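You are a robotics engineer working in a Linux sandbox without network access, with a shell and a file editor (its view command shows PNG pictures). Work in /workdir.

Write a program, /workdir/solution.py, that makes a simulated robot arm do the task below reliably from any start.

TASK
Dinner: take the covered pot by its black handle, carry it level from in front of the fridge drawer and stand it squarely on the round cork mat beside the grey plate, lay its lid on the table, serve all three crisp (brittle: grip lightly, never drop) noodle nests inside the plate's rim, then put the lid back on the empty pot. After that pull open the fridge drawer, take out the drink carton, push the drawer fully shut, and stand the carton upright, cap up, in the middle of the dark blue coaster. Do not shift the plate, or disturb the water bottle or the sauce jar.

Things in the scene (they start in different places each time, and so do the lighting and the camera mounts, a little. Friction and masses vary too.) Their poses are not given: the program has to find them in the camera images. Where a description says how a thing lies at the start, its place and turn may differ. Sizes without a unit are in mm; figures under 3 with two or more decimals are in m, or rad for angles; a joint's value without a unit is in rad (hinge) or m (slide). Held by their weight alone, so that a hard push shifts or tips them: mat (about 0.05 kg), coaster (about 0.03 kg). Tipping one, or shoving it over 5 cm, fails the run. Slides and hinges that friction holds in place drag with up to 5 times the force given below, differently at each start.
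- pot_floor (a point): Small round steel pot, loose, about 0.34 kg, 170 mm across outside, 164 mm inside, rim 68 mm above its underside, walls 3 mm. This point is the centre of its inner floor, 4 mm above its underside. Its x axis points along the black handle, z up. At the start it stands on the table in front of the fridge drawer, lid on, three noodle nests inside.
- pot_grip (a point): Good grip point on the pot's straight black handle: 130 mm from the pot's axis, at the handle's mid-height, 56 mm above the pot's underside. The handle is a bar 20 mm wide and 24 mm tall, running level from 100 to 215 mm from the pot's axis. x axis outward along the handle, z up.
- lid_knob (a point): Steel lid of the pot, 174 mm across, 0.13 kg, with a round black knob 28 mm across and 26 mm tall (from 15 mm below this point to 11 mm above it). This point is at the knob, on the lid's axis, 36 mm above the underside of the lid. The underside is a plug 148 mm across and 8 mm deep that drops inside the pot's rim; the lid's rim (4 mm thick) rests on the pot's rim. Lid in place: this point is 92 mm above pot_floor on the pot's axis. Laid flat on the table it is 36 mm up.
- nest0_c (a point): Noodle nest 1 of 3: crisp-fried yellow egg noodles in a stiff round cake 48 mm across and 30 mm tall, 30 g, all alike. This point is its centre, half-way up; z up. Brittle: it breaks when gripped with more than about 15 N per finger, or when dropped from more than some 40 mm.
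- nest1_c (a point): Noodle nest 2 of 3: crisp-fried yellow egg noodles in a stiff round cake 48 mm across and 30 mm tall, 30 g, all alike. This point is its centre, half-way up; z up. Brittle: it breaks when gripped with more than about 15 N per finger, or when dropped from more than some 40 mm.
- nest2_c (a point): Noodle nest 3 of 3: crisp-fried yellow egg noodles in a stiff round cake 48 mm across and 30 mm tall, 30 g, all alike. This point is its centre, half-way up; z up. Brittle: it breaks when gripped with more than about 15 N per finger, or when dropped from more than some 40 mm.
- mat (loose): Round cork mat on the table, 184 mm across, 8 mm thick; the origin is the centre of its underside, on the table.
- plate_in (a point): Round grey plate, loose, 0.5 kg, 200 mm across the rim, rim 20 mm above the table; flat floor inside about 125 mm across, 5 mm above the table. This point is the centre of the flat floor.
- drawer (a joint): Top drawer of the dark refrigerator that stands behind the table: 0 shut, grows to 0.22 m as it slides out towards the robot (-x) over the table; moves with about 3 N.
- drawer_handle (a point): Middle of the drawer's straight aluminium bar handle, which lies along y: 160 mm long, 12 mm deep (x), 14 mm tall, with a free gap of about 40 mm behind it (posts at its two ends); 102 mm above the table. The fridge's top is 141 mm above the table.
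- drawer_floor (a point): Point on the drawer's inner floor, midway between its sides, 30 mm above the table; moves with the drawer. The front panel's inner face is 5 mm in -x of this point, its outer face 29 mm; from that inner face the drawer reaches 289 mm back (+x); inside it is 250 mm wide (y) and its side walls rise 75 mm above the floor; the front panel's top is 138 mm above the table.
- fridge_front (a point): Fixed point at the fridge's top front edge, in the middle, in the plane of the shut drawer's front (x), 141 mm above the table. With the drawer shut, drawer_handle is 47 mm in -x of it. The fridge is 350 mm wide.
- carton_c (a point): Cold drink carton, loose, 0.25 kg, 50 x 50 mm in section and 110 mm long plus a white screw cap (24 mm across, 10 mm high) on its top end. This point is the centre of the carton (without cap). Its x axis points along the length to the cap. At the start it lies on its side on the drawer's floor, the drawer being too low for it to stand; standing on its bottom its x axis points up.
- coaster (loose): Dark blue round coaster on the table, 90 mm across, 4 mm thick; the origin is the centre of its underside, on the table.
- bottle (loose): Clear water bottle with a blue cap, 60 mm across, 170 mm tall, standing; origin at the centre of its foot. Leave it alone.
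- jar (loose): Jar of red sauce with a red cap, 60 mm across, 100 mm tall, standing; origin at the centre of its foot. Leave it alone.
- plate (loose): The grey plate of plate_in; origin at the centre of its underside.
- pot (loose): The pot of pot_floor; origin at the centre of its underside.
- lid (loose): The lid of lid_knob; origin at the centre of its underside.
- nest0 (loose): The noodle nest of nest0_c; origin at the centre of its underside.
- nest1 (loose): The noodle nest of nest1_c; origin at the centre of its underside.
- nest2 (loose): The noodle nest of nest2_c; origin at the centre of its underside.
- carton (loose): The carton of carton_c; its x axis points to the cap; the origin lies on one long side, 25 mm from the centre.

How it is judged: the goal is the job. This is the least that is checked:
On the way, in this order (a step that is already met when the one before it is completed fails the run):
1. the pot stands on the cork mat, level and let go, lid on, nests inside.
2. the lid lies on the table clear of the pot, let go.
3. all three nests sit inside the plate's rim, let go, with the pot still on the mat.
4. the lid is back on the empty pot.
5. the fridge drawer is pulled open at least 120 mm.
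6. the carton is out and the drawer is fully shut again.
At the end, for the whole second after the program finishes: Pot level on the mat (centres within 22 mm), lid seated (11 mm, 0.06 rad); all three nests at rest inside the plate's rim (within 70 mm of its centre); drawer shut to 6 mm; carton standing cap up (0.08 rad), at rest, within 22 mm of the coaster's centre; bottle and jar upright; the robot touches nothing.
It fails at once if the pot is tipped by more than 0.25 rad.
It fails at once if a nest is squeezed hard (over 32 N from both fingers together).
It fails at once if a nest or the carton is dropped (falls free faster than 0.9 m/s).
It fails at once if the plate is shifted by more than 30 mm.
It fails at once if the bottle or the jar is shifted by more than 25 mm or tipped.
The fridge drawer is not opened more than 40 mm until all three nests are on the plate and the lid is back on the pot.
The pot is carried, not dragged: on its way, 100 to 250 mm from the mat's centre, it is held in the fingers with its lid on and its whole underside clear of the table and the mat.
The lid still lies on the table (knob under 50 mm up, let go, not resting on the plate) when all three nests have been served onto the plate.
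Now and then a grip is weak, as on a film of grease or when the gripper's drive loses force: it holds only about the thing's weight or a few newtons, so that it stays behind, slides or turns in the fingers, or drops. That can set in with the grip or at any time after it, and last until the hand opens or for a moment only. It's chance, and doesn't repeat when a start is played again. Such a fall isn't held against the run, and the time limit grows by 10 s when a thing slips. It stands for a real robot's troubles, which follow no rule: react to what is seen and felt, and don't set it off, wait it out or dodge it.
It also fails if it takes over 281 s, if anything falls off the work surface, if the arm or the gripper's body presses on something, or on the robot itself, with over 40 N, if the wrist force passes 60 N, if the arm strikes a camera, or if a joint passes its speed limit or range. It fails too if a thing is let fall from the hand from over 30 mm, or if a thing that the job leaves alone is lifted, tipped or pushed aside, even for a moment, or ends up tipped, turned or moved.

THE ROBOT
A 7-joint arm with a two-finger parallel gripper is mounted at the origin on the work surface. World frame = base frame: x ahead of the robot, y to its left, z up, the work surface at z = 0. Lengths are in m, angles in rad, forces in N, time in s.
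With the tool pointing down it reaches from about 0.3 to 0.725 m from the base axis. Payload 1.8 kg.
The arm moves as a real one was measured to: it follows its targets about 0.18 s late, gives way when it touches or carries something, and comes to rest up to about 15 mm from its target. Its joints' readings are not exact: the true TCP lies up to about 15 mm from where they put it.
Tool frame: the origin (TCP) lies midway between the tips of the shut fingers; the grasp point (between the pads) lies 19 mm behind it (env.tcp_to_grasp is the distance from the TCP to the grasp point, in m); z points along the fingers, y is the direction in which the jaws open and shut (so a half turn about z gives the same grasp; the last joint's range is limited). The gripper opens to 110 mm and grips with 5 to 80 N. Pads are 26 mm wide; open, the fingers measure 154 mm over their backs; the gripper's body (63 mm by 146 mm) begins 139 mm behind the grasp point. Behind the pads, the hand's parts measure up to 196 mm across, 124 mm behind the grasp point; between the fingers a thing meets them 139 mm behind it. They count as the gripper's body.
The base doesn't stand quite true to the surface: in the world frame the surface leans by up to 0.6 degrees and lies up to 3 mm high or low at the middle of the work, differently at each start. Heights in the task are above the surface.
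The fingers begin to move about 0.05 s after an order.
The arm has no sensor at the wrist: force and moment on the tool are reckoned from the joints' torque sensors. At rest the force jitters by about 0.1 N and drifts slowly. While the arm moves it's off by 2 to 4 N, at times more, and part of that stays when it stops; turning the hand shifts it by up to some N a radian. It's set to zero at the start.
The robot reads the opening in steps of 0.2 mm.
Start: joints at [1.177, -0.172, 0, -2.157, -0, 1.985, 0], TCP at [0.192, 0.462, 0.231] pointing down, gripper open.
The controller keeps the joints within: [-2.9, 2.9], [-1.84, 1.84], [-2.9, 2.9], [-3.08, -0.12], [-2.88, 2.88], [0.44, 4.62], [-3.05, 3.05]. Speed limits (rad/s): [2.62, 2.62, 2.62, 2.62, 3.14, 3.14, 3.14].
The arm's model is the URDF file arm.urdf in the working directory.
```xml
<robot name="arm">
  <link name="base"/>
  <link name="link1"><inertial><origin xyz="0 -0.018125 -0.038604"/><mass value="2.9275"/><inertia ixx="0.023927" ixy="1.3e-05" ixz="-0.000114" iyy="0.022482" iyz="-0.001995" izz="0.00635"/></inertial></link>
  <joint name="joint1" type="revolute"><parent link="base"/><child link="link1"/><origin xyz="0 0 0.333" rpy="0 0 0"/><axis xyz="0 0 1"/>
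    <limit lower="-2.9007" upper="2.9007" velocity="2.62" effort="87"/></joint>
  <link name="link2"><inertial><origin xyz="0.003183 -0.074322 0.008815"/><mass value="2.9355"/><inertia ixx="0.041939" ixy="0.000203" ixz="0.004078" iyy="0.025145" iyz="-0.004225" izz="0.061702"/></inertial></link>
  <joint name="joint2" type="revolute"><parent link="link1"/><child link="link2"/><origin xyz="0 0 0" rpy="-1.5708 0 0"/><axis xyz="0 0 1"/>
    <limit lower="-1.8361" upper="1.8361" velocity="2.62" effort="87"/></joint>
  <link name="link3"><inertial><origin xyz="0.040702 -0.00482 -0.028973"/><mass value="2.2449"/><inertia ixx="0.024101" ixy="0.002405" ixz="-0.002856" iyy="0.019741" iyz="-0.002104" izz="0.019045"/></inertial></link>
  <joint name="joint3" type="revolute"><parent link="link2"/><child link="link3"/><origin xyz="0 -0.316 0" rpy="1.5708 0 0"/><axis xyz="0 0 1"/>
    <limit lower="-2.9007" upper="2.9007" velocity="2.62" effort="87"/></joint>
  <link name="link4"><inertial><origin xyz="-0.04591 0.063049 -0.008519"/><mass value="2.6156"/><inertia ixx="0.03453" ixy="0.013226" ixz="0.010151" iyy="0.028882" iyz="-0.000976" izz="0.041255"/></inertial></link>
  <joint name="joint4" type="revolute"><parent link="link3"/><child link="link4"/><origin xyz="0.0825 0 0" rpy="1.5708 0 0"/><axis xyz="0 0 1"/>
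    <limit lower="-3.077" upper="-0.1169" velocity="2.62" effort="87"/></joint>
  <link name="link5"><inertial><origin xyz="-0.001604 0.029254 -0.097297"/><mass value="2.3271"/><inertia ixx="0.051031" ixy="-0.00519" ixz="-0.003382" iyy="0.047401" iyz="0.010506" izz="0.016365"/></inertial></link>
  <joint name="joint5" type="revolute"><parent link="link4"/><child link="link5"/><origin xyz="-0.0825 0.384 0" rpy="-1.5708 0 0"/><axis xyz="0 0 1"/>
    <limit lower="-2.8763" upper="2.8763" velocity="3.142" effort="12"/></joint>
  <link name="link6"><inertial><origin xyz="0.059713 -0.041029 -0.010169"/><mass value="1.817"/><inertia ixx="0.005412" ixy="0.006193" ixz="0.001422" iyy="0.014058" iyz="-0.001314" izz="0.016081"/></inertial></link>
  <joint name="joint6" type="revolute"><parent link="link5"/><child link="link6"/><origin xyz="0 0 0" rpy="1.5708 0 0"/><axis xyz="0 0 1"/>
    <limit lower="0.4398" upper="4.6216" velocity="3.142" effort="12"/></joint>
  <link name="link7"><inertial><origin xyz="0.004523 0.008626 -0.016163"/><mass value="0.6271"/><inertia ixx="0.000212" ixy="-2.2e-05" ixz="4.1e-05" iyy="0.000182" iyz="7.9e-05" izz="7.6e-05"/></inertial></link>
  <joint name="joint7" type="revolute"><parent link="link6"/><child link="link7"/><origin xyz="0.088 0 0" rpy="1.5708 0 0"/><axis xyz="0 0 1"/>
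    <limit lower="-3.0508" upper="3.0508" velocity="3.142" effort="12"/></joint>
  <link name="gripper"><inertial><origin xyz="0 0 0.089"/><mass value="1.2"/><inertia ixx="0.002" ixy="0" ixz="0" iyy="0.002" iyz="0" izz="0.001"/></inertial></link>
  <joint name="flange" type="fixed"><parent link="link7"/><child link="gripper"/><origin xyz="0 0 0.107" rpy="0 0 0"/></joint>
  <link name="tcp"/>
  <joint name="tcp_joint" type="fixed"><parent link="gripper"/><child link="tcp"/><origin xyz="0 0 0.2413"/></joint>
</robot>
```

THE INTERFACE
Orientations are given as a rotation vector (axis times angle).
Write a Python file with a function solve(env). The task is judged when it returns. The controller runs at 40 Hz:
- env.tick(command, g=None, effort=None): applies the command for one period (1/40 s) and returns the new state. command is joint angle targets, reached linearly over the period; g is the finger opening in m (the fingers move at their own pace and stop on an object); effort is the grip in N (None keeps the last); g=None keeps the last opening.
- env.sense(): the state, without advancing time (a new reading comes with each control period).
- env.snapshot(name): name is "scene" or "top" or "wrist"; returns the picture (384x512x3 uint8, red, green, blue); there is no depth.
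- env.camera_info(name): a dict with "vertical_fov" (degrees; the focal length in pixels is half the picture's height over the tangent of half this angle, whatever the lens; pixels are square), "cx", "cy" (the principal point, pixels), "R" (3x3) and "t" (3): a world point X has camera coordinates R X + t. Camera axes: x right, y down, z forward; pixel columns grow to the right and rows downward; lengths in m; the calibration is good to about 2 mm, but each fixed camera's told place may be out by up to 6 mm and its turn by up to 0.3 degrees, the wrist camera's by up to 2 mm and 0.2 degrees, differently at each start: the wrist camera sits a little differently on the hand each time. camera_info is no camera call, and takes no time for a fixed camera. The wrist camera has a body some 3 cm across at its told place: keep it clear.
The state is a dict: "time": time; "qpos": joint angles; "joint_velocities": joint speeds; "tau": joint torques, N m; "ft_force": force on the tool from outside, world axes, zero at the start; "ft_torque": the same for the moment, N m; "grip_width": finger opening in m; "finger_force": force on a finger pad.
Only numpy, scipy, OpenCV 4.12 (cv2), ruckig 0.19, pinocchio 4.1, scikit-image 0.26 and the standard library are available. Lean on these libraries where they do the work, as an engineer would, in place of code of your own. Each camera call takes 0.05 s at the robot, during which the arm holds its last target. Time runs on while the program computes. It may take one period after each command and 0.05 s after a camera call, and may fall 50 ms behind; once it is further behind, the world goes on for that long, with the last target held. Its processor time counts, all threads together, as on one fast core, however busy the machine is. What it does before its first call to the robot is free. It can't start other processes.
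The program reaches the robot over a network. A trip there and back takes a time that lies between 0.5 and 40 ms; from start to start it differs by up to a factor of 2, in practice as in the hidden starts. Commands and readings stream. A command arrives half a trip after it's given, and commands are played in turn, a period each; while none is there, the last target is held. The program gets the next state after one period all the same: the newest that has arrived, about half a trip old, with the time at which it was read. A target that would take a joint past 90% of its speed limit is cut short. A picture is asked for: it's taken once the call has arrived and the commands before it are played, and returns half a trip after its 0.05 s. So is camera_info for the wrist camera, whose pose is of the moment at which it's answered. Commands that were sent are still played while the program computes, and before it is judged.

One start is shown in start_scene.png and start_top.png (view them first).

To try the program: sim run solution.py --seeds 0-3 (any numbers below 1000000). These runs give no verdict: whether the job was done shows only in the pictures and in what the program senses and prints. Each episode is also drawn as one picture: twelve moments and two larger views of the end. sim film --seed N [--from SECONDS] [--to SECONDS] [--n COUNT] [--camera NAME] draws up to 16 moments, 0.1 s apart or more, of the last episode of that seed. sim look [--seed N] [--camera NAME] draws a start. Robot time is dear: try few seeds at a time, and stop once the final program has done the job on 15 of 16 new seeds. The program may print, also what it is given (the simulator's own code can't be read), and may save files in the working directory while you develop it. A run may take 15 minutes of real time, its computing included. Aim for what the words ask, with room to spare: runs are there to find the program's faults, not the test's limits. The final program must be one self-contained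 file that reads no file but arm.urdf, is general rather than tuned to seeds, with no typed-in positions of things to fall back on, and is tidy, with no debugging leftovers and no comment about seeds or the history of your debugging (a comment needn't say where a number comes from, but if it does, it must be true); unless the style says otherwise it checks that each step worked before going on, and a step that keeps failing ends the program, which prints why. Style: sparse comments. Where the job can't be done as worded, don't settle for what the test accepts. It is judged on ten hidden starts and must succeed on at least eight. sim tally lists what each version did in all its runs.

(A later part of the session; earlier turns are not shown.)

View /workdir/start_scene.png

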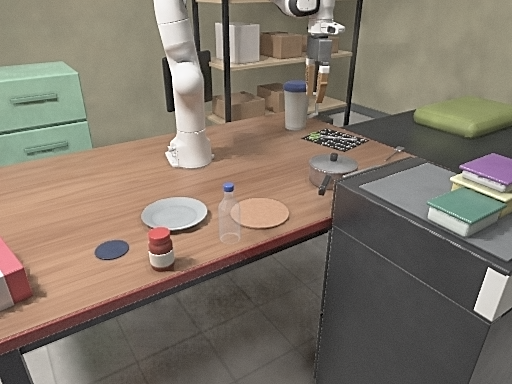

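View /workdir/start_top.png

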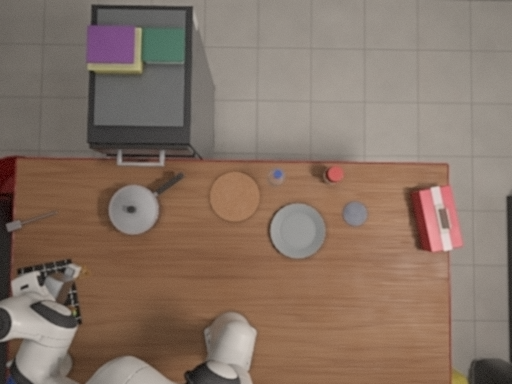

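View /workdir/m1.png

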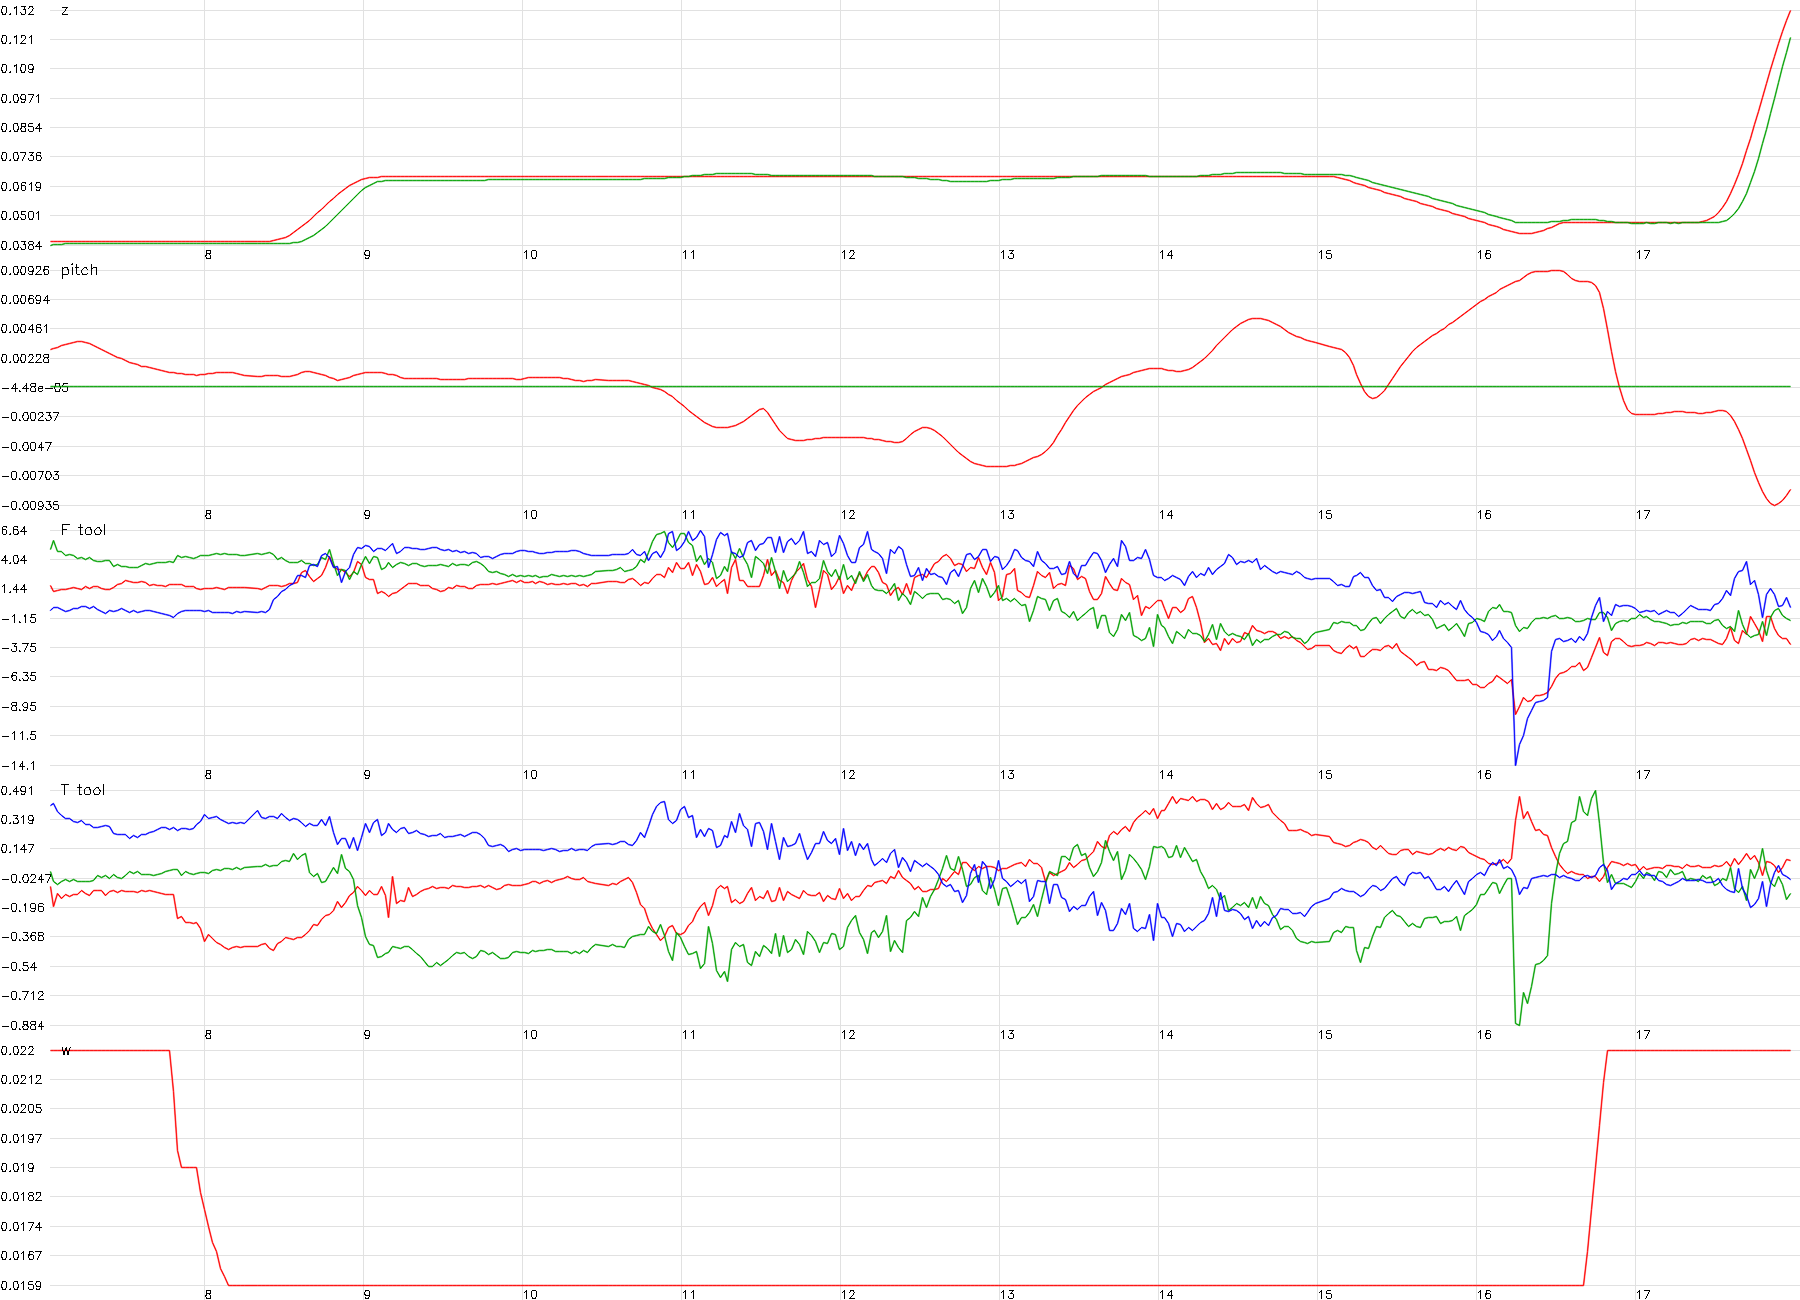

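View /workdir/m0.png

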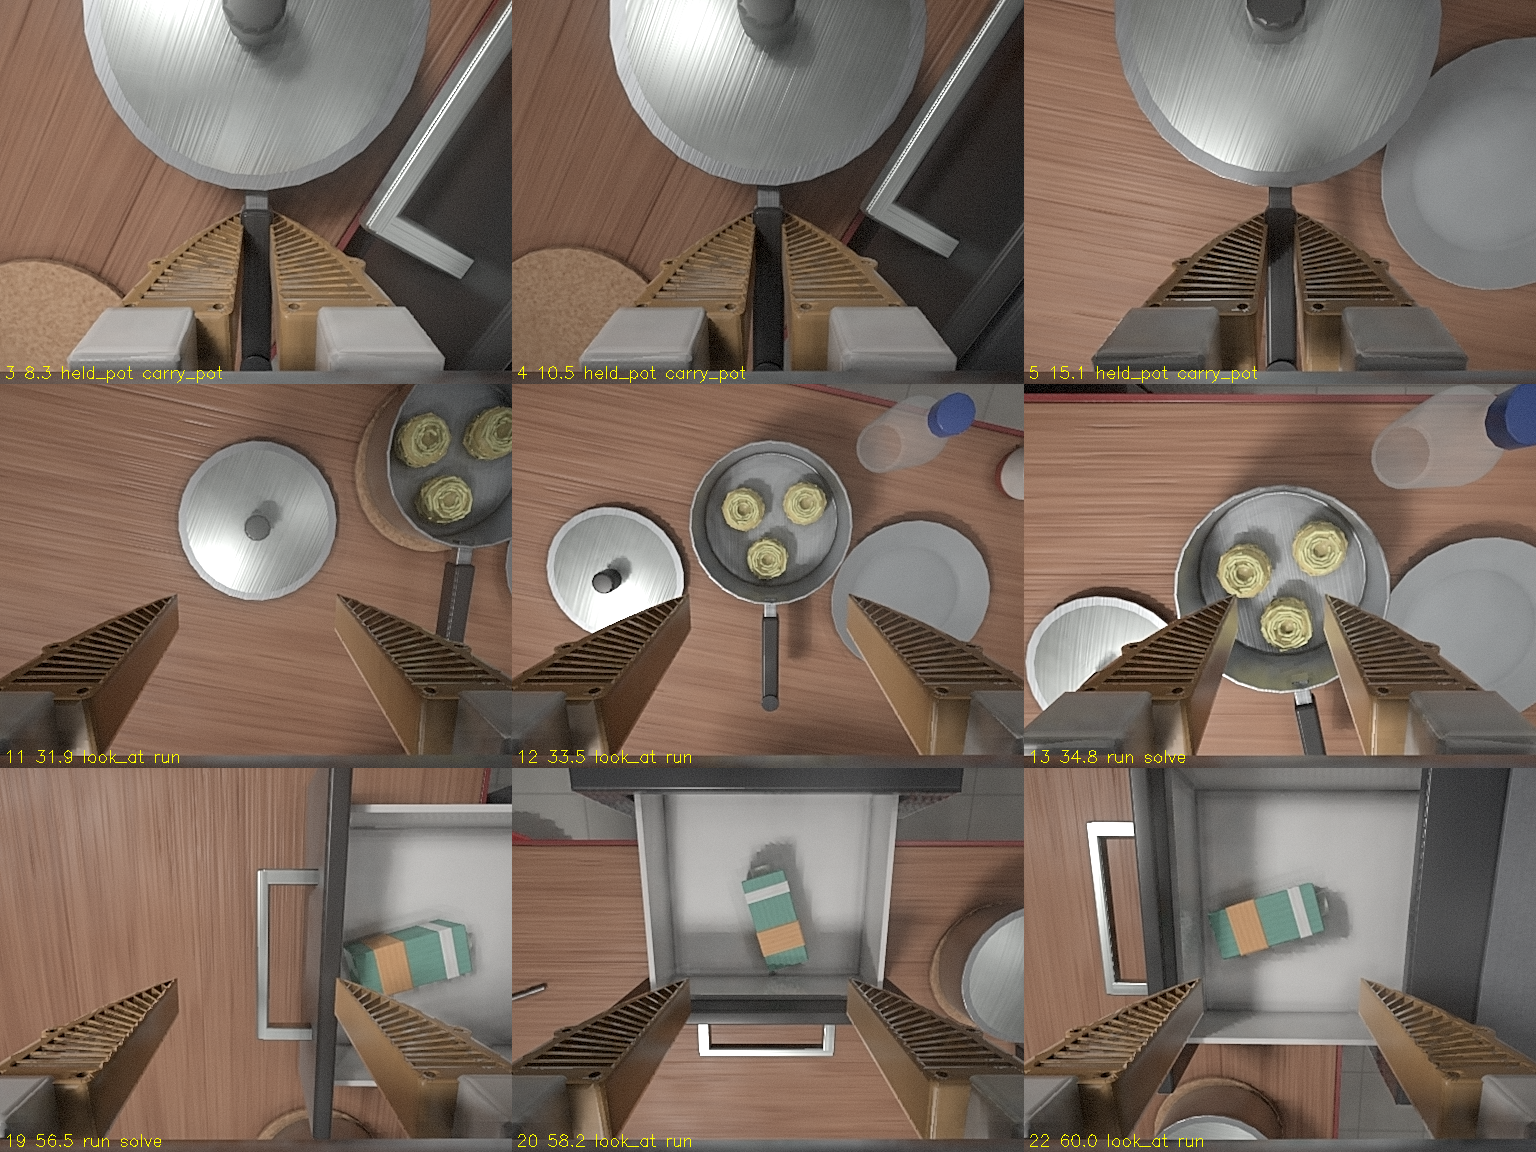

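```bash
cd /workdir; cat > dev/x_exp.py <<'E'

def _run(self):
    global TIP_BELOW_HANDLE, POT_GRIP
    arm=self.arm
    self.take_bearings()
    for TIP_BELOW_HANDLE,POT_GRIP in ((.02,.12),(.03,.12),(.044,.12),(.014,.12)):
        self.grip_pot(); st=arm.hand.copy()
        level = in_hand(self.pot + (LID_ON_POT + LID_RIM) * UP, st)
        c0=self.held_pot(level); w0=arm.wrench(12); print('depth',TIP_BELOW_HANDLE,c0,arm.width,arm.state['time'])
        for h in (.008,.016,.026,.038,.038):
            arm.move(raised(st,h),speed=.04,accel=.3); arm.wait(.3)
            c=self.held_pot(level); R=arm.frame()[1]; w=arm.wrench(12)-w0
            print('  ',h,(arm.tip-st[:3]).round(4),(c-c0).round(4),(w[:3]@R).round(1),(w[3:]@R).round(2))
        arm.probe(raised(st,.002),12,.03); self.let_go(.05,.06)
Dinner.run=_run
E
cat dev/a_core.py dev/b_vision.py dev/c_job.py dev/x_exp.py dev/z_log.py > dev/exp.py; sim run dev/exp.py --seeds 7
```

```text
seed 7: ran (3.73 s, 0.5 s of it while the program computed)
  peaks (forces smoothed over 0.04 s; joint_speed as a share of its limit): {'wrist_N': 1.45, 'joint_speed': 0.18}
  printed:
    LOG a904de
    DBG bar [0.5714 0.2917 0.1122] 0.0
    Traceback (most recent call last):
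      File "/workdir/dev/exp.py", line 850, in solve
        try: _solve(env)
             ~~~~~~^^^^^
      File "/workdir/dev/exp.py", line 807, in solve
        Dinner(env).run()
        ~~~~~~~~~~~~~~~^^
      File "/workdir/dev/exp.py", line 814, in _run
        self.take_bearings()
        ~~~~~~~~~~~~~~~~~~^^
      File "/workdir/dev/exp.py", line 641, in take_bearings
        self.bar = self.find_bar(view, self.bar)
                   ~~~~~~~~~~~~~^^^^^^^^^^^^^^^^
      File "/workdir/dev/exp.py", line 738, in find_bar
        raise Retry("the drawer's handle is not to be seen")
    program.Retry: the drawer's handle is not to be seen
seed 7 drawn, picture: /workdir/pics/film_5_7.png
1 run
```

```bash
cd /workdir; python3 - <<'E'
s=open('dev/c_job.py').read()
s=s.replace("view = self.look_at((self.pot + self.mat + self.bar) / 3 * [0, 1, 0] + [self.pot[0], 0, 0], 0.29, 0.0)","view = self.look_at(np.array([self.bar[0] - 0.08, (self.bar[1] + self.mat[1]) / 2, 0]), 0.3, 0.0)")
s=s.replace("""        self.find_pot(view)
        self.bar[2] = self.pot[2]
""","")
open('dev/c_job.py','w').write(s)
E
cat dev/a_core.py dev/b_vision.py dev/c_job.py dev/x_exp.py dev/z_log.py > dev/exp.py; sim run dev/exp.py --seeds 7
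```

```text
seed 7: ran (59.83 s, 0.46 s of it while the program computed)
  peaks (forces smoothed over 0.04 s; joint_speed as a share of its limit): {'wrist_N': 6.05, 'joint_speed': 0.23}
  printed:
    LOG a904de
    DBG bar [0.6048 0.3238 0.1046] 0.12942721
    depth 0.02 [ 0.1203 -0.0018 -0.0373] 0.01744 8.5333
       0.008 [-0.0011 -0.0007  0.007 ] [-0.0002 -0.0001  0.0038] [-0.3 -0.1  7.2] [ 0.03 -0.71 -0.03]
       0.016 [0.0005 0.0005 0.0173] [-0.0001 -0.0001  0.0037] [-0.9  4.9  7.7] [-0.56 -0.81  0.2 ]
       0.026 [-0.0003 -0.0001  0.026 ] [-0.0002 -0.0002  0.0039] [-0.3  0.7  6.7] [-0.04 -0.67  0.02]
       0.038 [0.0001 0.0001 0.039 ] [-0.0001 -0.0001  0.0038] [-0.9  1.6  6.6] [-0.13 -0.75  0.04]
       0.038 [0.     0.0001 0.039 ] [-0.0001 -0.0001  0.0039] [-1.4  1.6  6.8] [-0.14 -0.82  0.01]
    depth 0.03 [ 0.1204 -0.0018 -0.0476] 0.018966 22.5833
       0.008 [-0.0003 -0.0004  0.0085] [ 0.0002 -0.      0.0091] [-0.2 -0.3  1.5] [-0.02 -0.17 -0.  ]
       0.016 [ 0.0001 -0.0001  0.0161] [-0.0003 -0.      0.017 ] [-0.  -1.1  1.1] [ 0.09 -0.07 -0.05]
       0.026 [0.0002 0.     0.027 ] [-0.0003 -0.      0.0277] [ 0.5 -0.1 -2. ] [0.08 0.13 0.02]
       0.038 [ 0.0001 -0.0001  0.0383] [-0.0002 -0.      0.039 ] [0.5 0.6 1. ] [-0.19  0.01  0.03]
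       0.038 [ 0.0001 -0.0001  0.0383] [-0.0002  0.      0.039 ] [0.4 0.8 1. ] [-0.22  0.01  0.04]
    depth 0.044 [ 0.1199 -0.002  -0.0612] 0.01417 35.3833
       0.008 [-0.0011 -0.0004  0.0071] [-0.0004 -0.      0.004 ] [-0.4 -0.7  4.6] [ 0.12 -0.37 -0.06]
       0.016 [-0.0012 -0.0007  0.0153] [-0.0006 -0.      0.0081] [ 1.2 -0.   6.6] [-0.02 -0.41  0.06]
       0.026 [0.0004 0.0005 0.0268] [-0.0005  0.      0.0082] [ 0.5 -0.5  6. ] [ 0.06 -0.47  0.01]
       0.038 [-0.0002 -0.      0.0385] [-0.0006  0.      0.0082] [0.1 0.7 6.4] [-0.08 -0.55  0.04]
       0.038 [-0.0002 -0.      0.0385] [-0.0005  0.      0.0082] [-0.2  0.9  6.2] [-0.11 -0.57  0.04]
    depth 0.014 [ 0.1204 -0.0018 -0.0317] 0.015914 49.7917
       0.008 [-0.0009 -0.0008  0.0071] [-0.0002 -0.      0.0041] [-2.2 -0.7  3.1] [ 0.18 -0.59 -0.13]
       0.016 [-0.001  -0.0009  0.0156] [-0.0003 -0.0001  0.0069] [-3.3 -0.9  5.8] [ 0.11 -0.94 -0.18]
       0.026 [ 0.0001 -0.      0.0267] [-0.0003 -0.0001  0.0069] [-2.6 -3.   5.1] [ 0.38 -0.84 -0.25]
       0.038 [-0.     -0.0001  0.0386] [-0.0003 -0.0001  0.0069] [-3.3 -1.8  6.4] [ 0.2  -0.99 -0.22]
       0.038 [-0.     -0.0001  0.0386] [-0.0003 -0.      0.0069] [-3.  -1.7  7.1] [ 0.15 -0.99 -0.21]
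seed 7 drawn, picture: /workdir/pics/film_6_7.png
1 run
```

```bash
cd /workdir; python3 - <<'E'
import pickle,numpy as np
np.set_printoptions(precision=1,suppress=True,linewidth=220)
for n in ('4a0c50','a904de'):
    T=np.array(pickle.load(open(f'log/{n}.pkl','rb'))['t'])
    for i in np.where((T[1:,24]==0)&(T[:-1,24]>0))[0]:
        print(n,T[i,0]); print(' w',T[i-5:i+20,22]*1000,T[i+40,22]*1000); print(' f',T[i-5:i+20,23],T[i+40,23])
E
python3 dev/t2.py a904de 7 60
```

View /workdir/m1.png

```text
4a0c50 7.825
 w [26.6 25.3 23.8 22.2 20.9 19.4 19.  19.  19.  19.  19.  18.3 17.9 17.4 17.  16.8 16.4 16.1 15.9 15.9 15.9 15.9 15.9 15.9 15.9] 15.914000000000001
 f [ 0.   0.   0.   0.   0.   7.1 15.  15.  15.  15.  15.  24.4 33.6 42.9 52.2 61.5 70.8 80.  80.  80.  80.  80.  80.  80.  80. ] 80.00243245322054
4a0c50 23.3
 w [34.7 33.4 31.8 30.3 29.  27.5 25.9 25.3 25.3 25.3 25.3 24.9 24.6 24.4 24.  23.8 23.5 23.3 23.3 23.3 23.3 23.3 23.3 23.3 23.3] 23.326000000000004
 f [ 0.   0.   0.   0.   0.2  1.   8.3 15.  15.  15.  15.  18.6 22.2 25.8 29.3 32.9 36.5 40.  40.  40.  40.  40.  40.  40.  40. ] 39.99679837957956
4a0c50 38.975
 w [34.7 33.4 31.8 30.3 29.  27.5 25.9 25.3 25.3 25.3 25.3 24.9 24.6 24.4 24.2 23.8 23.5 23.3 23.3 23.3 23.3 23.3 23.3 23.3 23.3] 23.326000000000004
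 f [ 0.   0.   0.   0.   0.   1.   8.5 15.  15.  15.  15.  18.6 22.2 25.8 29.3 32.9 36.5 40.  40.  40.  40.  40.  40.  40.  40. ] 40.000042689498514
4a0c50 49.6417
 w [18.7 17.2 15.7 14.4 12.9 11.6 10.2 10.2 10.2 10.2 10.2  9.8  9.4  9.2  8.9  8.5  8.3  7.8  7.8  7.8  7.8  7.8  7.8  7.8  7.8] 7.848000000000001
 f [ 0.   0.   0.   2.1  2.4  3.7 15.4 15.  15.  15.  15.  20.  25.  30.  35.  40.  45.  50.  50.  50.  50.  50.  50.  50.  50. ] 50.04579377167829
a904de 8.1083
 w [26.6 25.3 23.8 22.2 20.9 19.4 19.  19.  19.  19.  19.  18.3 17.9 17.9 17.7 17.7 17.7 17.4 17.4 17.4 17.4 17.4 17.4 17.4 17.4] 17.44
 f [ 0.   0.   0.   0.   0.6  7.1 15.  15.  15.  15.  15.  24.4 33.6 42.9 52.1 61.4 70.7 80.  80.  80.  80.  80.  80.  80.  80. ] 79.9797314874013
a904de 22.1583
 w [26.6 25.3 23.8 22.2 20.9 19.4 18.7 18.7 18.7 18.7 18.7 18.1 17.7 18.5 18.7 19.  19.  19.  19.  19.  19.  19.  19.  19.  19. ] 19.184
 f [ 0.   0.   0.   0.   0.   6.1 15.  15.  15.  15.  15.  24.3 33.9 16.8 13.3 12.2 11.9 11.7 11.7 11.7 11.7 11.7 11.7 11.7 11.7] 11.658318042755127
a904de 34.9583
 w [26.6 25.3 23.8 22.2 20.9 19.4 18.1 17.7 17.7 17.7 17.7 17.  16.6 16.1 15.7 15.3 14.8 14.4 14.2 14.2 14.2 14.2 14.2 14.2 14.2] 14.17
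 f [ 0.   0.   0.   0.   0.3  2.1  8.9 15.  15.  15.  15.  24.3 33.6 42.9 52.2 61.5 70.8 80.1 80.  80.  80.  80.  80.  80.  80. ] 79.99937046966807
a904de 49.3667
 w [26.6 25.3 23.8 22.2 20.9 19.4 19.  19.  19.  19.  19.  18.3 17.7 17.4 17.  16.8 16.4 16.1 15.9 15.9 15.9 15.9 15.9 15.9 15.9] 15.914000000000001
 f [ 0.   0.   0.   0.   0.   7.1 15.  15.  15.  15.  15.  24.4 33.6 42.9 52.2 61.5 70.8 80.  80.  80.  80.  80.  80.  80.  80. ] 79.99958309110298
```

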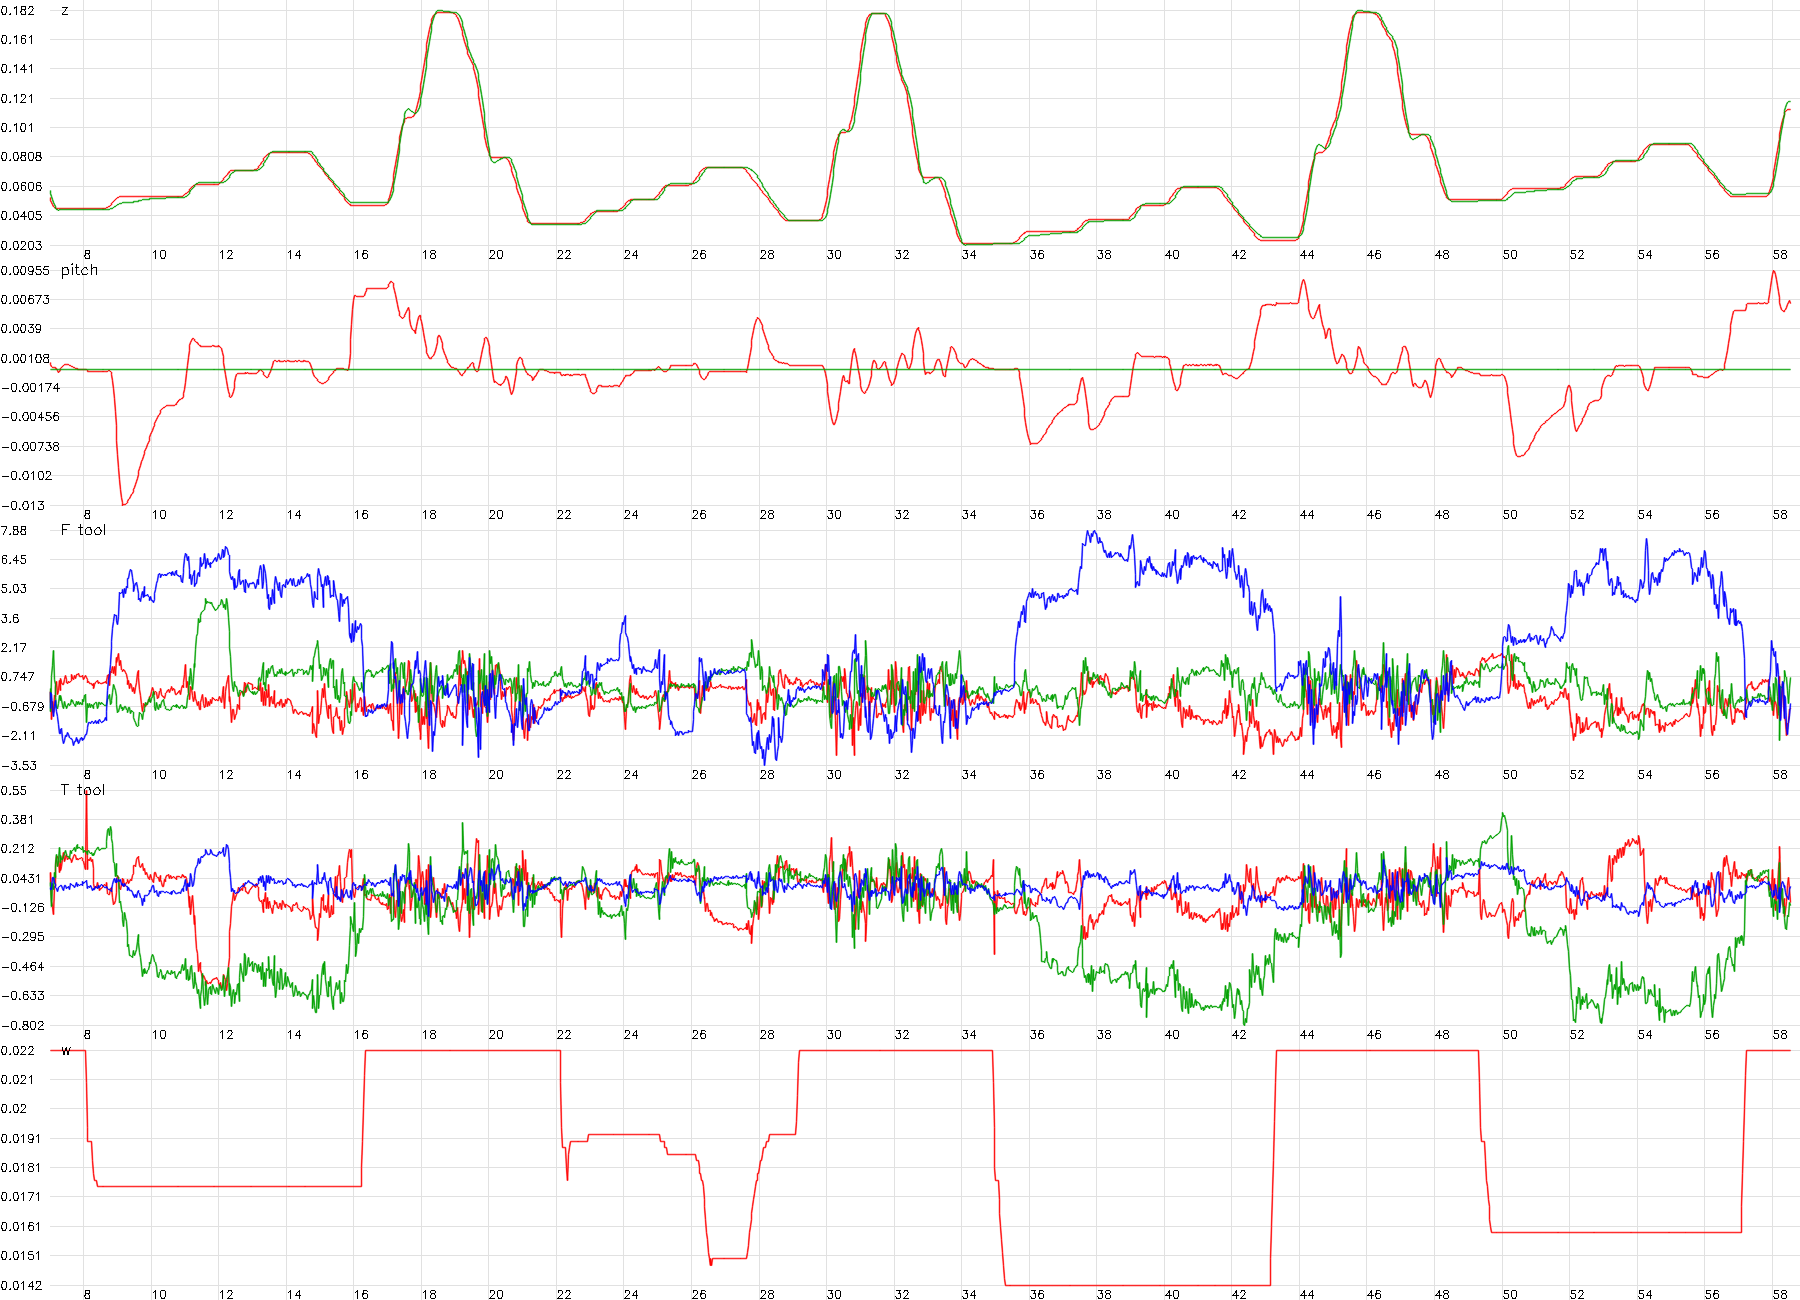

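```bash
cd /workdir; python3 - <<'E'
s=open('dev/b_vision.py').read()
s=s.replace('''def survey(view):''','''def find_nests(view, around, reach):
    """Undersides' centres of the nests that lie within reach of a point on the surface they rest on."""
    plan = Plan(view, around + NEST_H / 2 * UP, reach + 0.04, max(0.0015, reach / 120))
    yellow = np.clip((plan.green - 0.02) / 0.03, 0, 1) * plan.clear * (plan.warm > 0.05)
    nests = []
    while len(nests) < 3:
        centre, filled = plan.best(plan.band(yellow, 0, NEST_R), span(plan.points, around) < reach)
        if filled < 0.55:
            break
        for _ in range(4):
            weight = yellow * (span(plan.points, centre) < NEST_R + 0.005)
            centre = np.tensordot(weight, plan.points, 2) / weight.sum()
        yellow = yellow * (span(plan.points, centre) > NEST_R + 0.004)
        nests.append(centre - NEST_H / 2 * UP)
    return nests


CARTON_CORNERS = grid([-0.5, 0.5], [-0.5, 0.5], [-0.5, 0.5]) * [CARTON_L, CARTON_W, CARTON_W]


def carton_outline(view, near, reach):
    """Convex outline, in pixels, of the carton's teal parts (both its ends are teal), or None."""
    teal = (view.colour[..., 0] < -0.035) & (view.colour[..., 1] > 0.045)
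    count, labels, stats, middles = cv2.connectedComponentsWithStats(teal.astype(np.uint8))
    places, areas = view.lift(middles[1:], near), stats[1:, cv2.CC_STAT_AREA]
    areas = areas * (span(places, near) < reach) if count > 1 else areas
    pixel = np.linalg.norm(view.origin - near) / view.focal
    if count < 2 or areas.max() * pixel ** 2 < 0.02 ** 2:
        return None
    parts = np.flatnonzero((span(places, places[areas.argmax()]) < CARTON_L) & (areas > areas.max() / 40)) + 1
    return cv2.convexHull(cv2.findNonZero(np.isin(labels, parts).astype(np.uint8)))[:, 0].astype(float)


def fit_carton(view, outline, frame, start, slack):
    """Parameters for which the carton at frame(parameters) fills the outline, and the misfit left in m."""
    ways = unit(np.linspace(0, 2 * np.pi, 36, endpoint=False))[:, :2].T
    seen = (outline @ ways).max(0) + 0.5

    def misfit(x):
        centre, R = frame(x)
        corners = view.project(centre + CARTON_CORNERS @ R.T)
        return np.r_[(corners @ ways).max(0) - seen, (x - start) / slack]

    fit = least_squares(misfit, start, loss="soft_l1", x_scale=slack, max_nfev=25)
    pixel = np.linalg.norm(view.origin - frame(fit.x)[0]) / view.focal
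    return fit.x, np.sqrt(np.mean(fit.fun[:len(seen)] ** 2)) * pixel


def find_carton(view, floor, reach):
    """Centre and axes (x towards the cap) of the carton, lying or standing near a point on its floor, or None."""
    outline = carton_outline(view, floor + CARTON_W / 2 * UP, reach)
    if outline is None:
        return None
    fits = []
    for pitch, height, yaws in ((0, CARTON_W / 2, (0, 0.8, 1.6, 2.4)), (-np.pi / 2, CARTON_L / 2, (0, 0.8))):
        def frame(x):
            return x[:3], pin.rpy.rpyToMatrix(0, pitch, x[3])

        middle = view.lift((outline.min(0) + outline.max(0)) / 2, floor + height * UP)
        for yaw in yaws:
            x, misfit = fit_carton(view, outline, frame, np.r_[middle, yaw], np.array([1, 1, 0.001, 10]))
            fits.append((misfit, *frame(x)))
    misfit, centre, R = min(fits, key=lambda fit: fit[0])
    if misfit > 0.006:
        return None
    # The orange band lies near the bottom end.
    face = grid(np.linspace(0.012, 0.04, 8), np.linspace(-0.015, 0.015, 5), [CARTON_W / 2])[None]
    ahead, behind = (view.sample(view.colour, centre + (face * [end, 1, 1]) @ R.T)[..., 0].mean() for end in (1, -1))
    if R[2, 0] < 0.5 and ahead > behind:
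        R = R * [-1, -1, 1]
    return centre, R


def survey(view):''')
open('dev/b_vision.py','w').write(s)
E
cat > dev/lib.py <<'E'
import pickle,time,sys
exec(open('dev/a_core.py').read()+open('dev/b_vision.py').read()+open('dev/c_job.py').read())
np.set_printoptions(precision=4, suppress=True, linewidth=200)
def load(n):
    L=pickle.load(open(f'log/{n}.pkl','rb')); V=[]
    for d in L['views']:
        v=View(d['im'],d['lens'],d['R'],d['o']); v.d=d
        if d['hand']: v.hide_hand(*d['hand'])
        V.append(v)
    return L,V
def draw(v,pts=(),box=None):
    im=v.image[...,::-1].copy(); im[v.clear<.5]//=2
    for p in pts: cv2.circle(im,tuple(int(round(a)) for a in v.project(p)),1,(0,0,255),-1)
    if box is not None:
        c,R=box; P=v.project(c+CARTON_CORNERS@R.T).round().astype(int)
        for i in range(8):
            for k in (1,2,4): cv2.line(im,tuple(P[i].tolist()),tuple(P[i^k].tolist()),(0,0,255))
        cv2.circle(im,tuple(int(a) for a in v.project(c+R[:,0]*.065)),4,(255,0,0),-1)
    return im
def G(a,l,h): return np.repeat(np.clip((a-l)/(h-l)*255,0,255).astype(np.uint8)[...,None],3,2)
def mont(ims,n=3,out='m0.png'):
    while len(ims)%n: ims.append(ims[0]*0)
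    cv2.imwrite(out,np.vstack([np.hstack(ims[i:i+n]) for i in range(0,len(ims),n)]))
E
cat > dev/t3.py <<'E'
exec(open('dev/lib.py').read())
L,V=load('4a0c50'); ims=[]; pot=np.array([0.4708,-0.0027,0.0128])
for i in (12,13):
    t=time.time(); N=find_nests(V[i],pot+POT_FLOOR*UP,.07); print(time.time()-t,np.array(N),span(np.array(N),pot)); ims.append(draw(V[i],np.vstack([rim_points(n+z*UP,NEST_R) for n in N for z in (.03,)])))
    print(fit_circle(V[i],pot+POT_RIM*UP,.084,(.006,.004),free_height=False),fit_circle(V[i],pot+POT_RIM*UP,.085,(.006,.004)))
ims.append(G(V[13].colour[...,1],-.1,.15))
for i in (19,20,22,21):
    t=time.time(); r=find_carton(V[i],np.array([.55,.32,.034]),.2); print(time.time()-t,r and (r[0],bearing(r[1][:,0]))); ims.append(draw(V[i],box=r))
ims+= [G(V[20].colour[...,0],-.2,.2),G(V[20].colour[...,1],-.1,.15)]
for i in (8,9,10,15):
    v=V[i]; tip,R,w=v.d['hand']; c,s=fit_circle(v,tip+(LID_RIM-KNOB_TIP)*UP,LID_R); print(R.T@(c-tip),s)
mont(ims)
class E:
    def sense(s): return dict(qpos=[1.177,-.172,0,-2.157,0,1.985,0])
for r,z in ((.5,.04),(.6,.04),(.68,.04),(.55,.17)):
  for sg in (1,-1):
    a=Arm(E()); q=a.refs[-1]; g=pose(r*unit(.55)+z*UP,.55+sg*3.14); vm=0
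    for h in np.vstack([swing(a.hand,g,a.timing(.8,.4,.9)),[g]*60]): q2=a.joints(h,q); vm=np.maximum(vm,abs(q2-q)/DT); q=q2
    print(r,q,vm.max(),np.linalg.norm(a.frame(q)[0]-g[:3]))
E
python3 dev/t3.py; python3 dev/show.py 4a0c50 t 46 58
```

View /workdir/m0.png

View /workdir/m1.png

```text
0.019883394241333008 [[ 0.4288 -0.008   0.0168]
 [ 0.4806  0.0317  0.0168]
 [ 0.5026 -0.038   0.0168]] [0.0423 0.0358 0.0475]
(array([ 0.4721, -0.0044,  0.0808]), np.float64(0.8666666666666667)) (array([ 0.4717, -0.0045,  0.0751]), np.float64(0.875))
0.02070927619934082 [[ 0.4288 -0.0075  0.0168]
 [ 0.5024 -0.0369  0.0168]
 [ 0.482   0.0316  0.0168]] [0.0423 0.0466 0.0361]
(array([ 0.4715, -0.0035,  0.0808]), np.float64(0.6)) (array([ 0.4706, -0.0036,  0.0759]), np.float64(0.6166666666666667))
0.044287919998168945 (array([0.5722, 0.3018, 0.0112]), np.float64(0.294126596779014))
0.042382001876831055 (array([0.5406, 0.3118, 0.0431]), np.float64(0.2902130369595674))
0.041965484619140625 (array([0.5399, 0.3074, 0.0486]), np.float64(0.290700007966073))
0.04070448875427246 None
[-0.0006 -0.0013  0.0108] 0.675
[-0.0007 -0.0013  0.0106] 0.6583333333333333
[-0.0005 -0.0012  0.0107] 0.675
[ 0.0002 -0.0016  0.0094] 0.6666666666666666
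0.5 [ 0.145   0.0984  0.4023 -2.3881 -0.0625  2.4777 -3.0952] 1.6111460157283553 3.517929301554418e-13
0.5 [ 1.0973  0.106  -0.5435 -2.3877  0.0887  2.4766  3.0763] 1.5720856426677443 7.855195581195567e-13
0.6 [-0.1099  0.4375  0.6959 -2.0082 -0.3786  2.3162 -2.8887] 1.6018257572482941 1.0949361596465148e-13
0.6 [ 1.2201  0.4413 -0.7071 -2.0077  0.3864  2.3142  2.8836] 1.569283651228508 1.2097170935329203e-13
0.68 [ 0.0228  0.6636  0.634  -1.6511 -0.4552  2.1626 -2.8757] 1.6017883552119905 1.0236599557099697e-14
0.68 [ 1.0803  0.665  -0.638  -1.6509  0.4584  2.1616  2.8739] 1.5645823579246443 1.2693604072191727e-14
0.55 [ 0.5234  0.0264  0.0268 -2.0891 -0.0008  2.1155 -3.1394] 1.58610497158028 2.2470654151219868e-14
0.55 [ 0.6993  0.0267 -0.1503 -2.0891  0.0047  2.1155  3.1366] 1.57200542582006 6.620917306813667e-14
```

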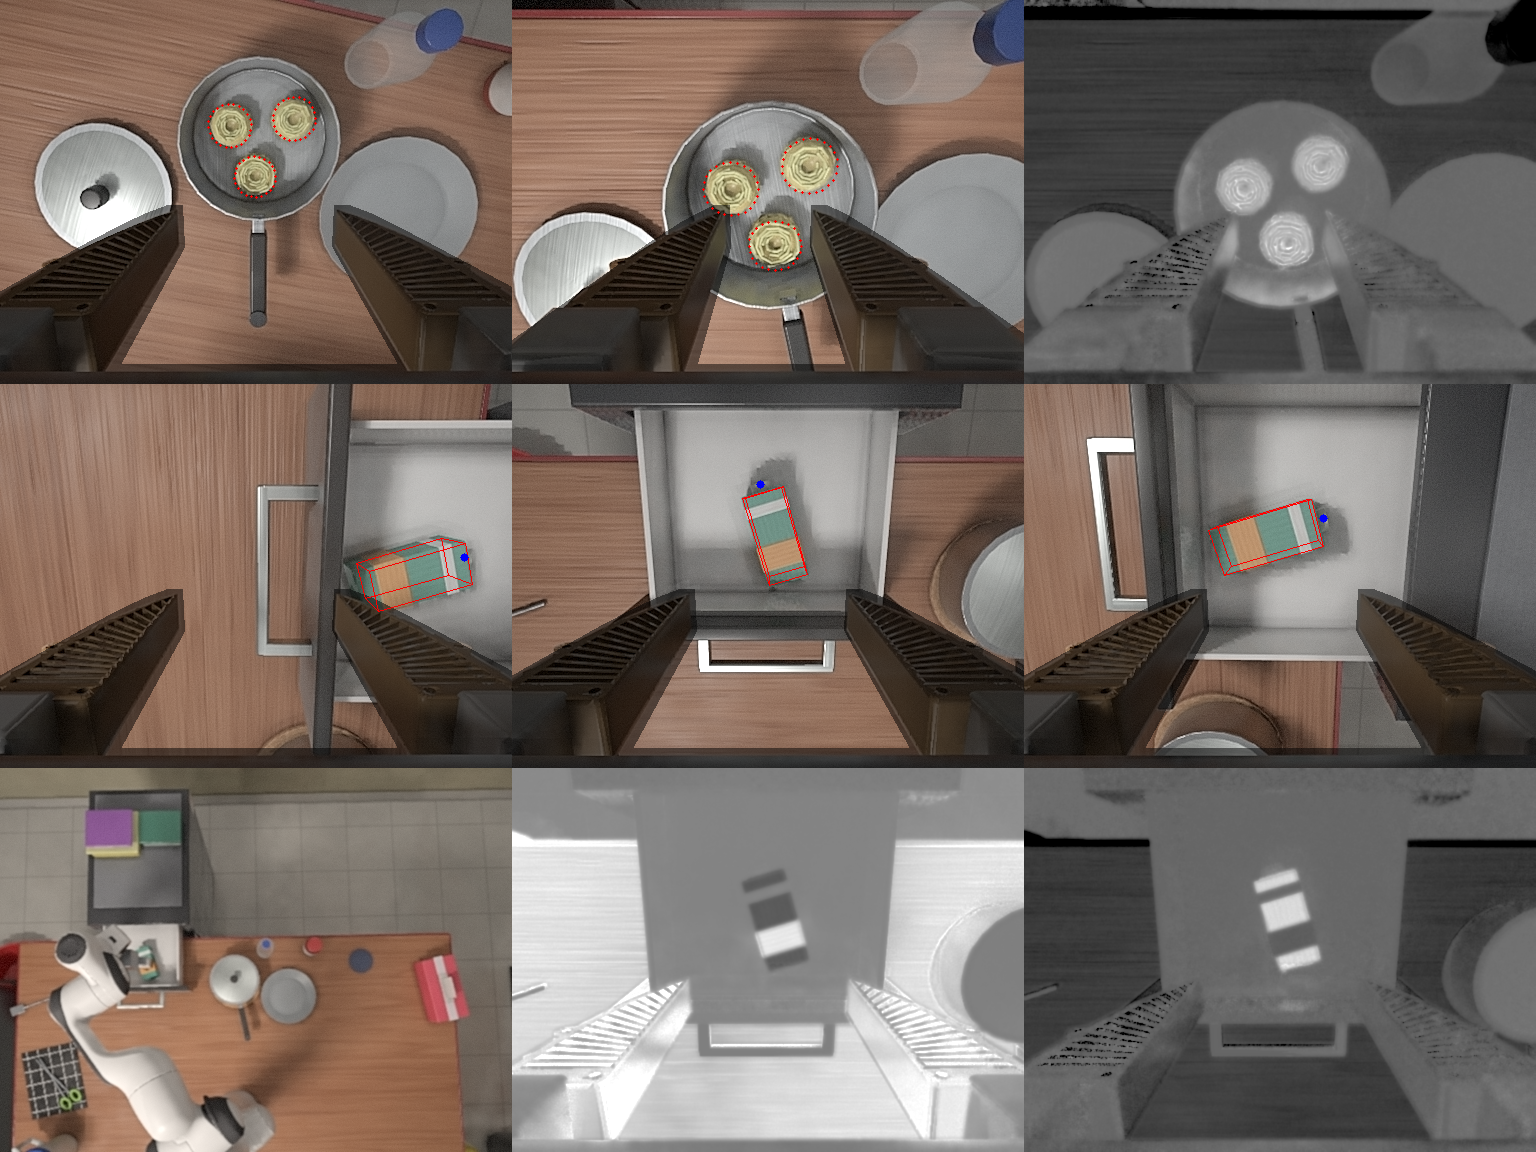

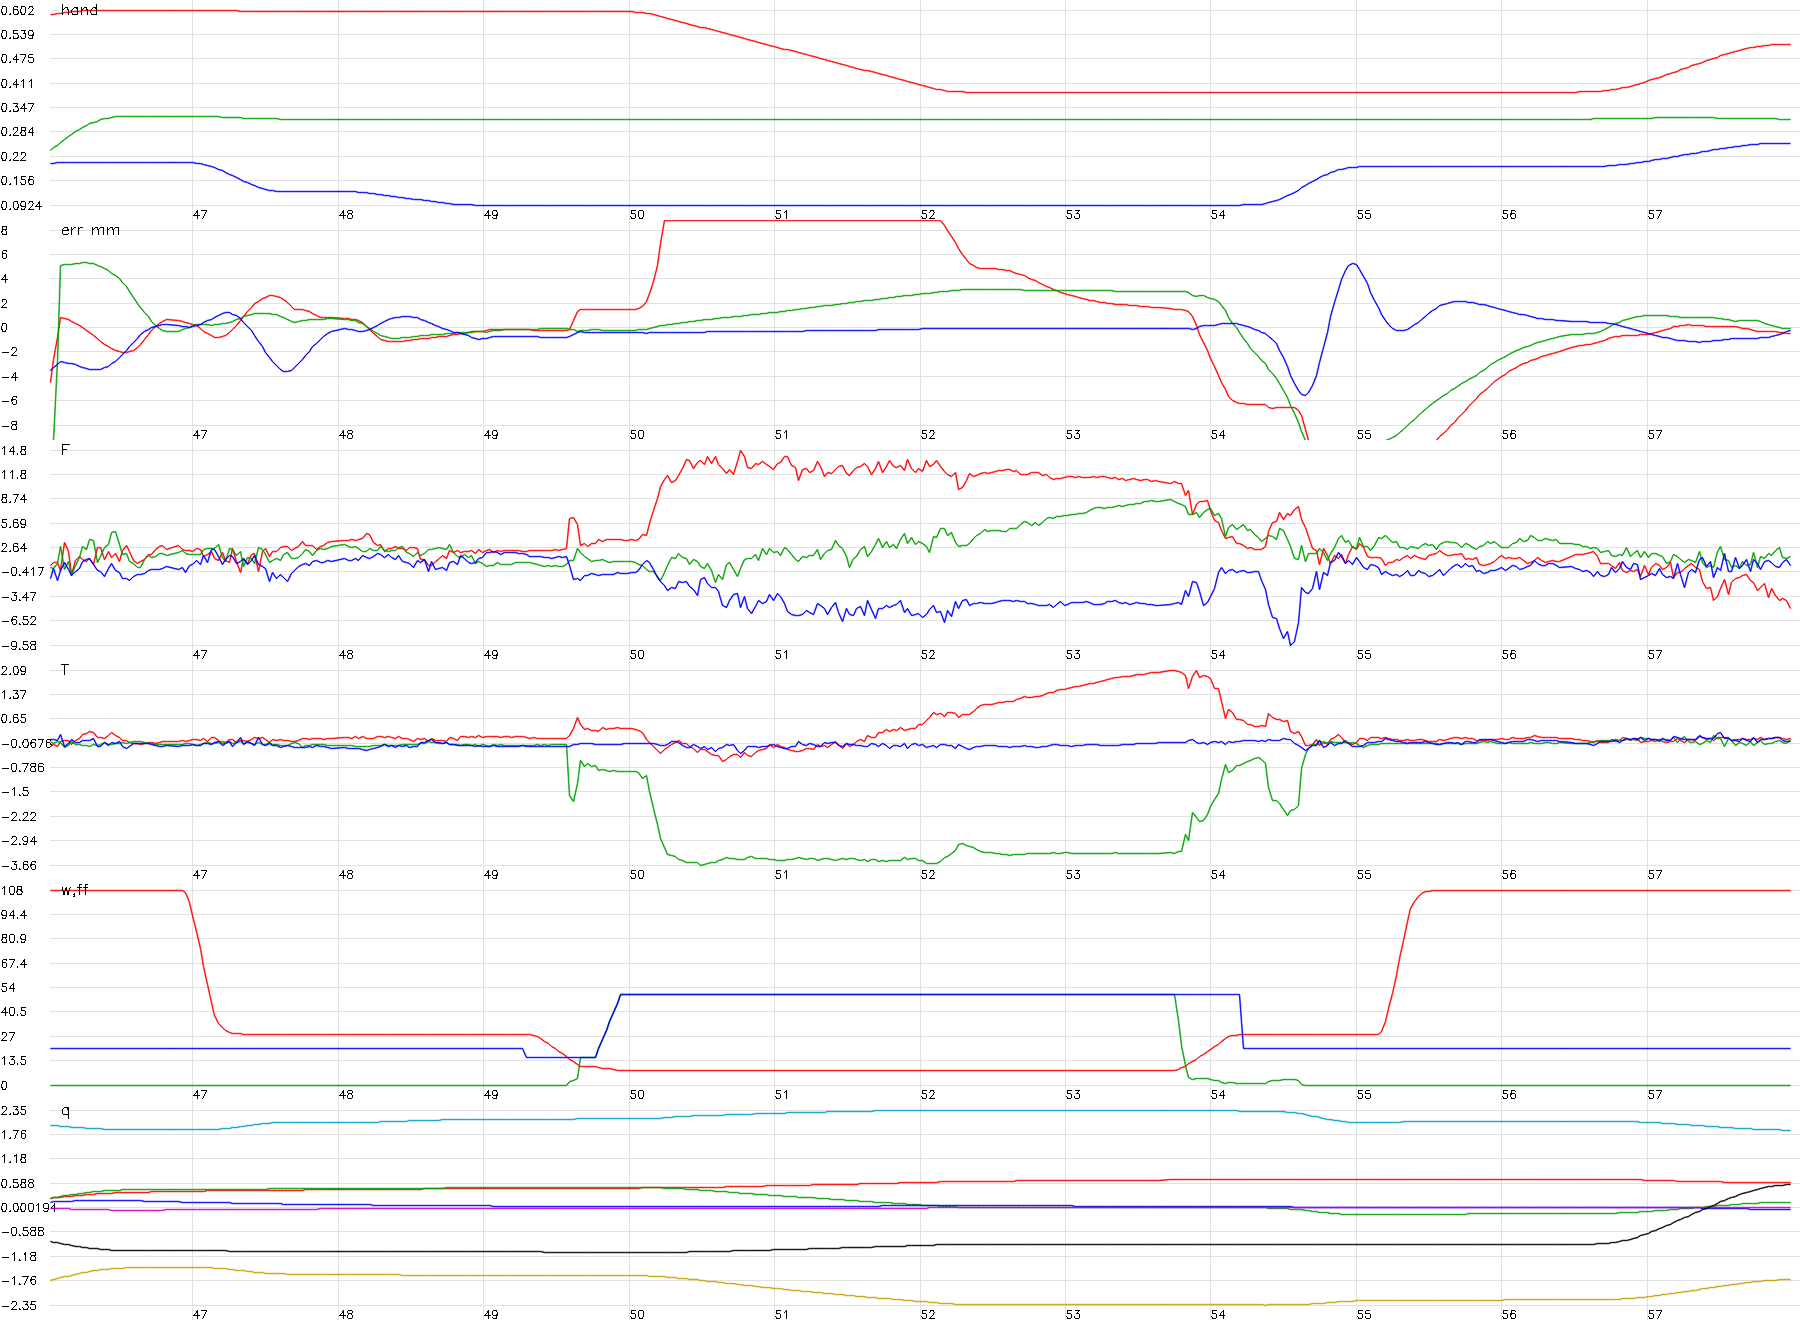

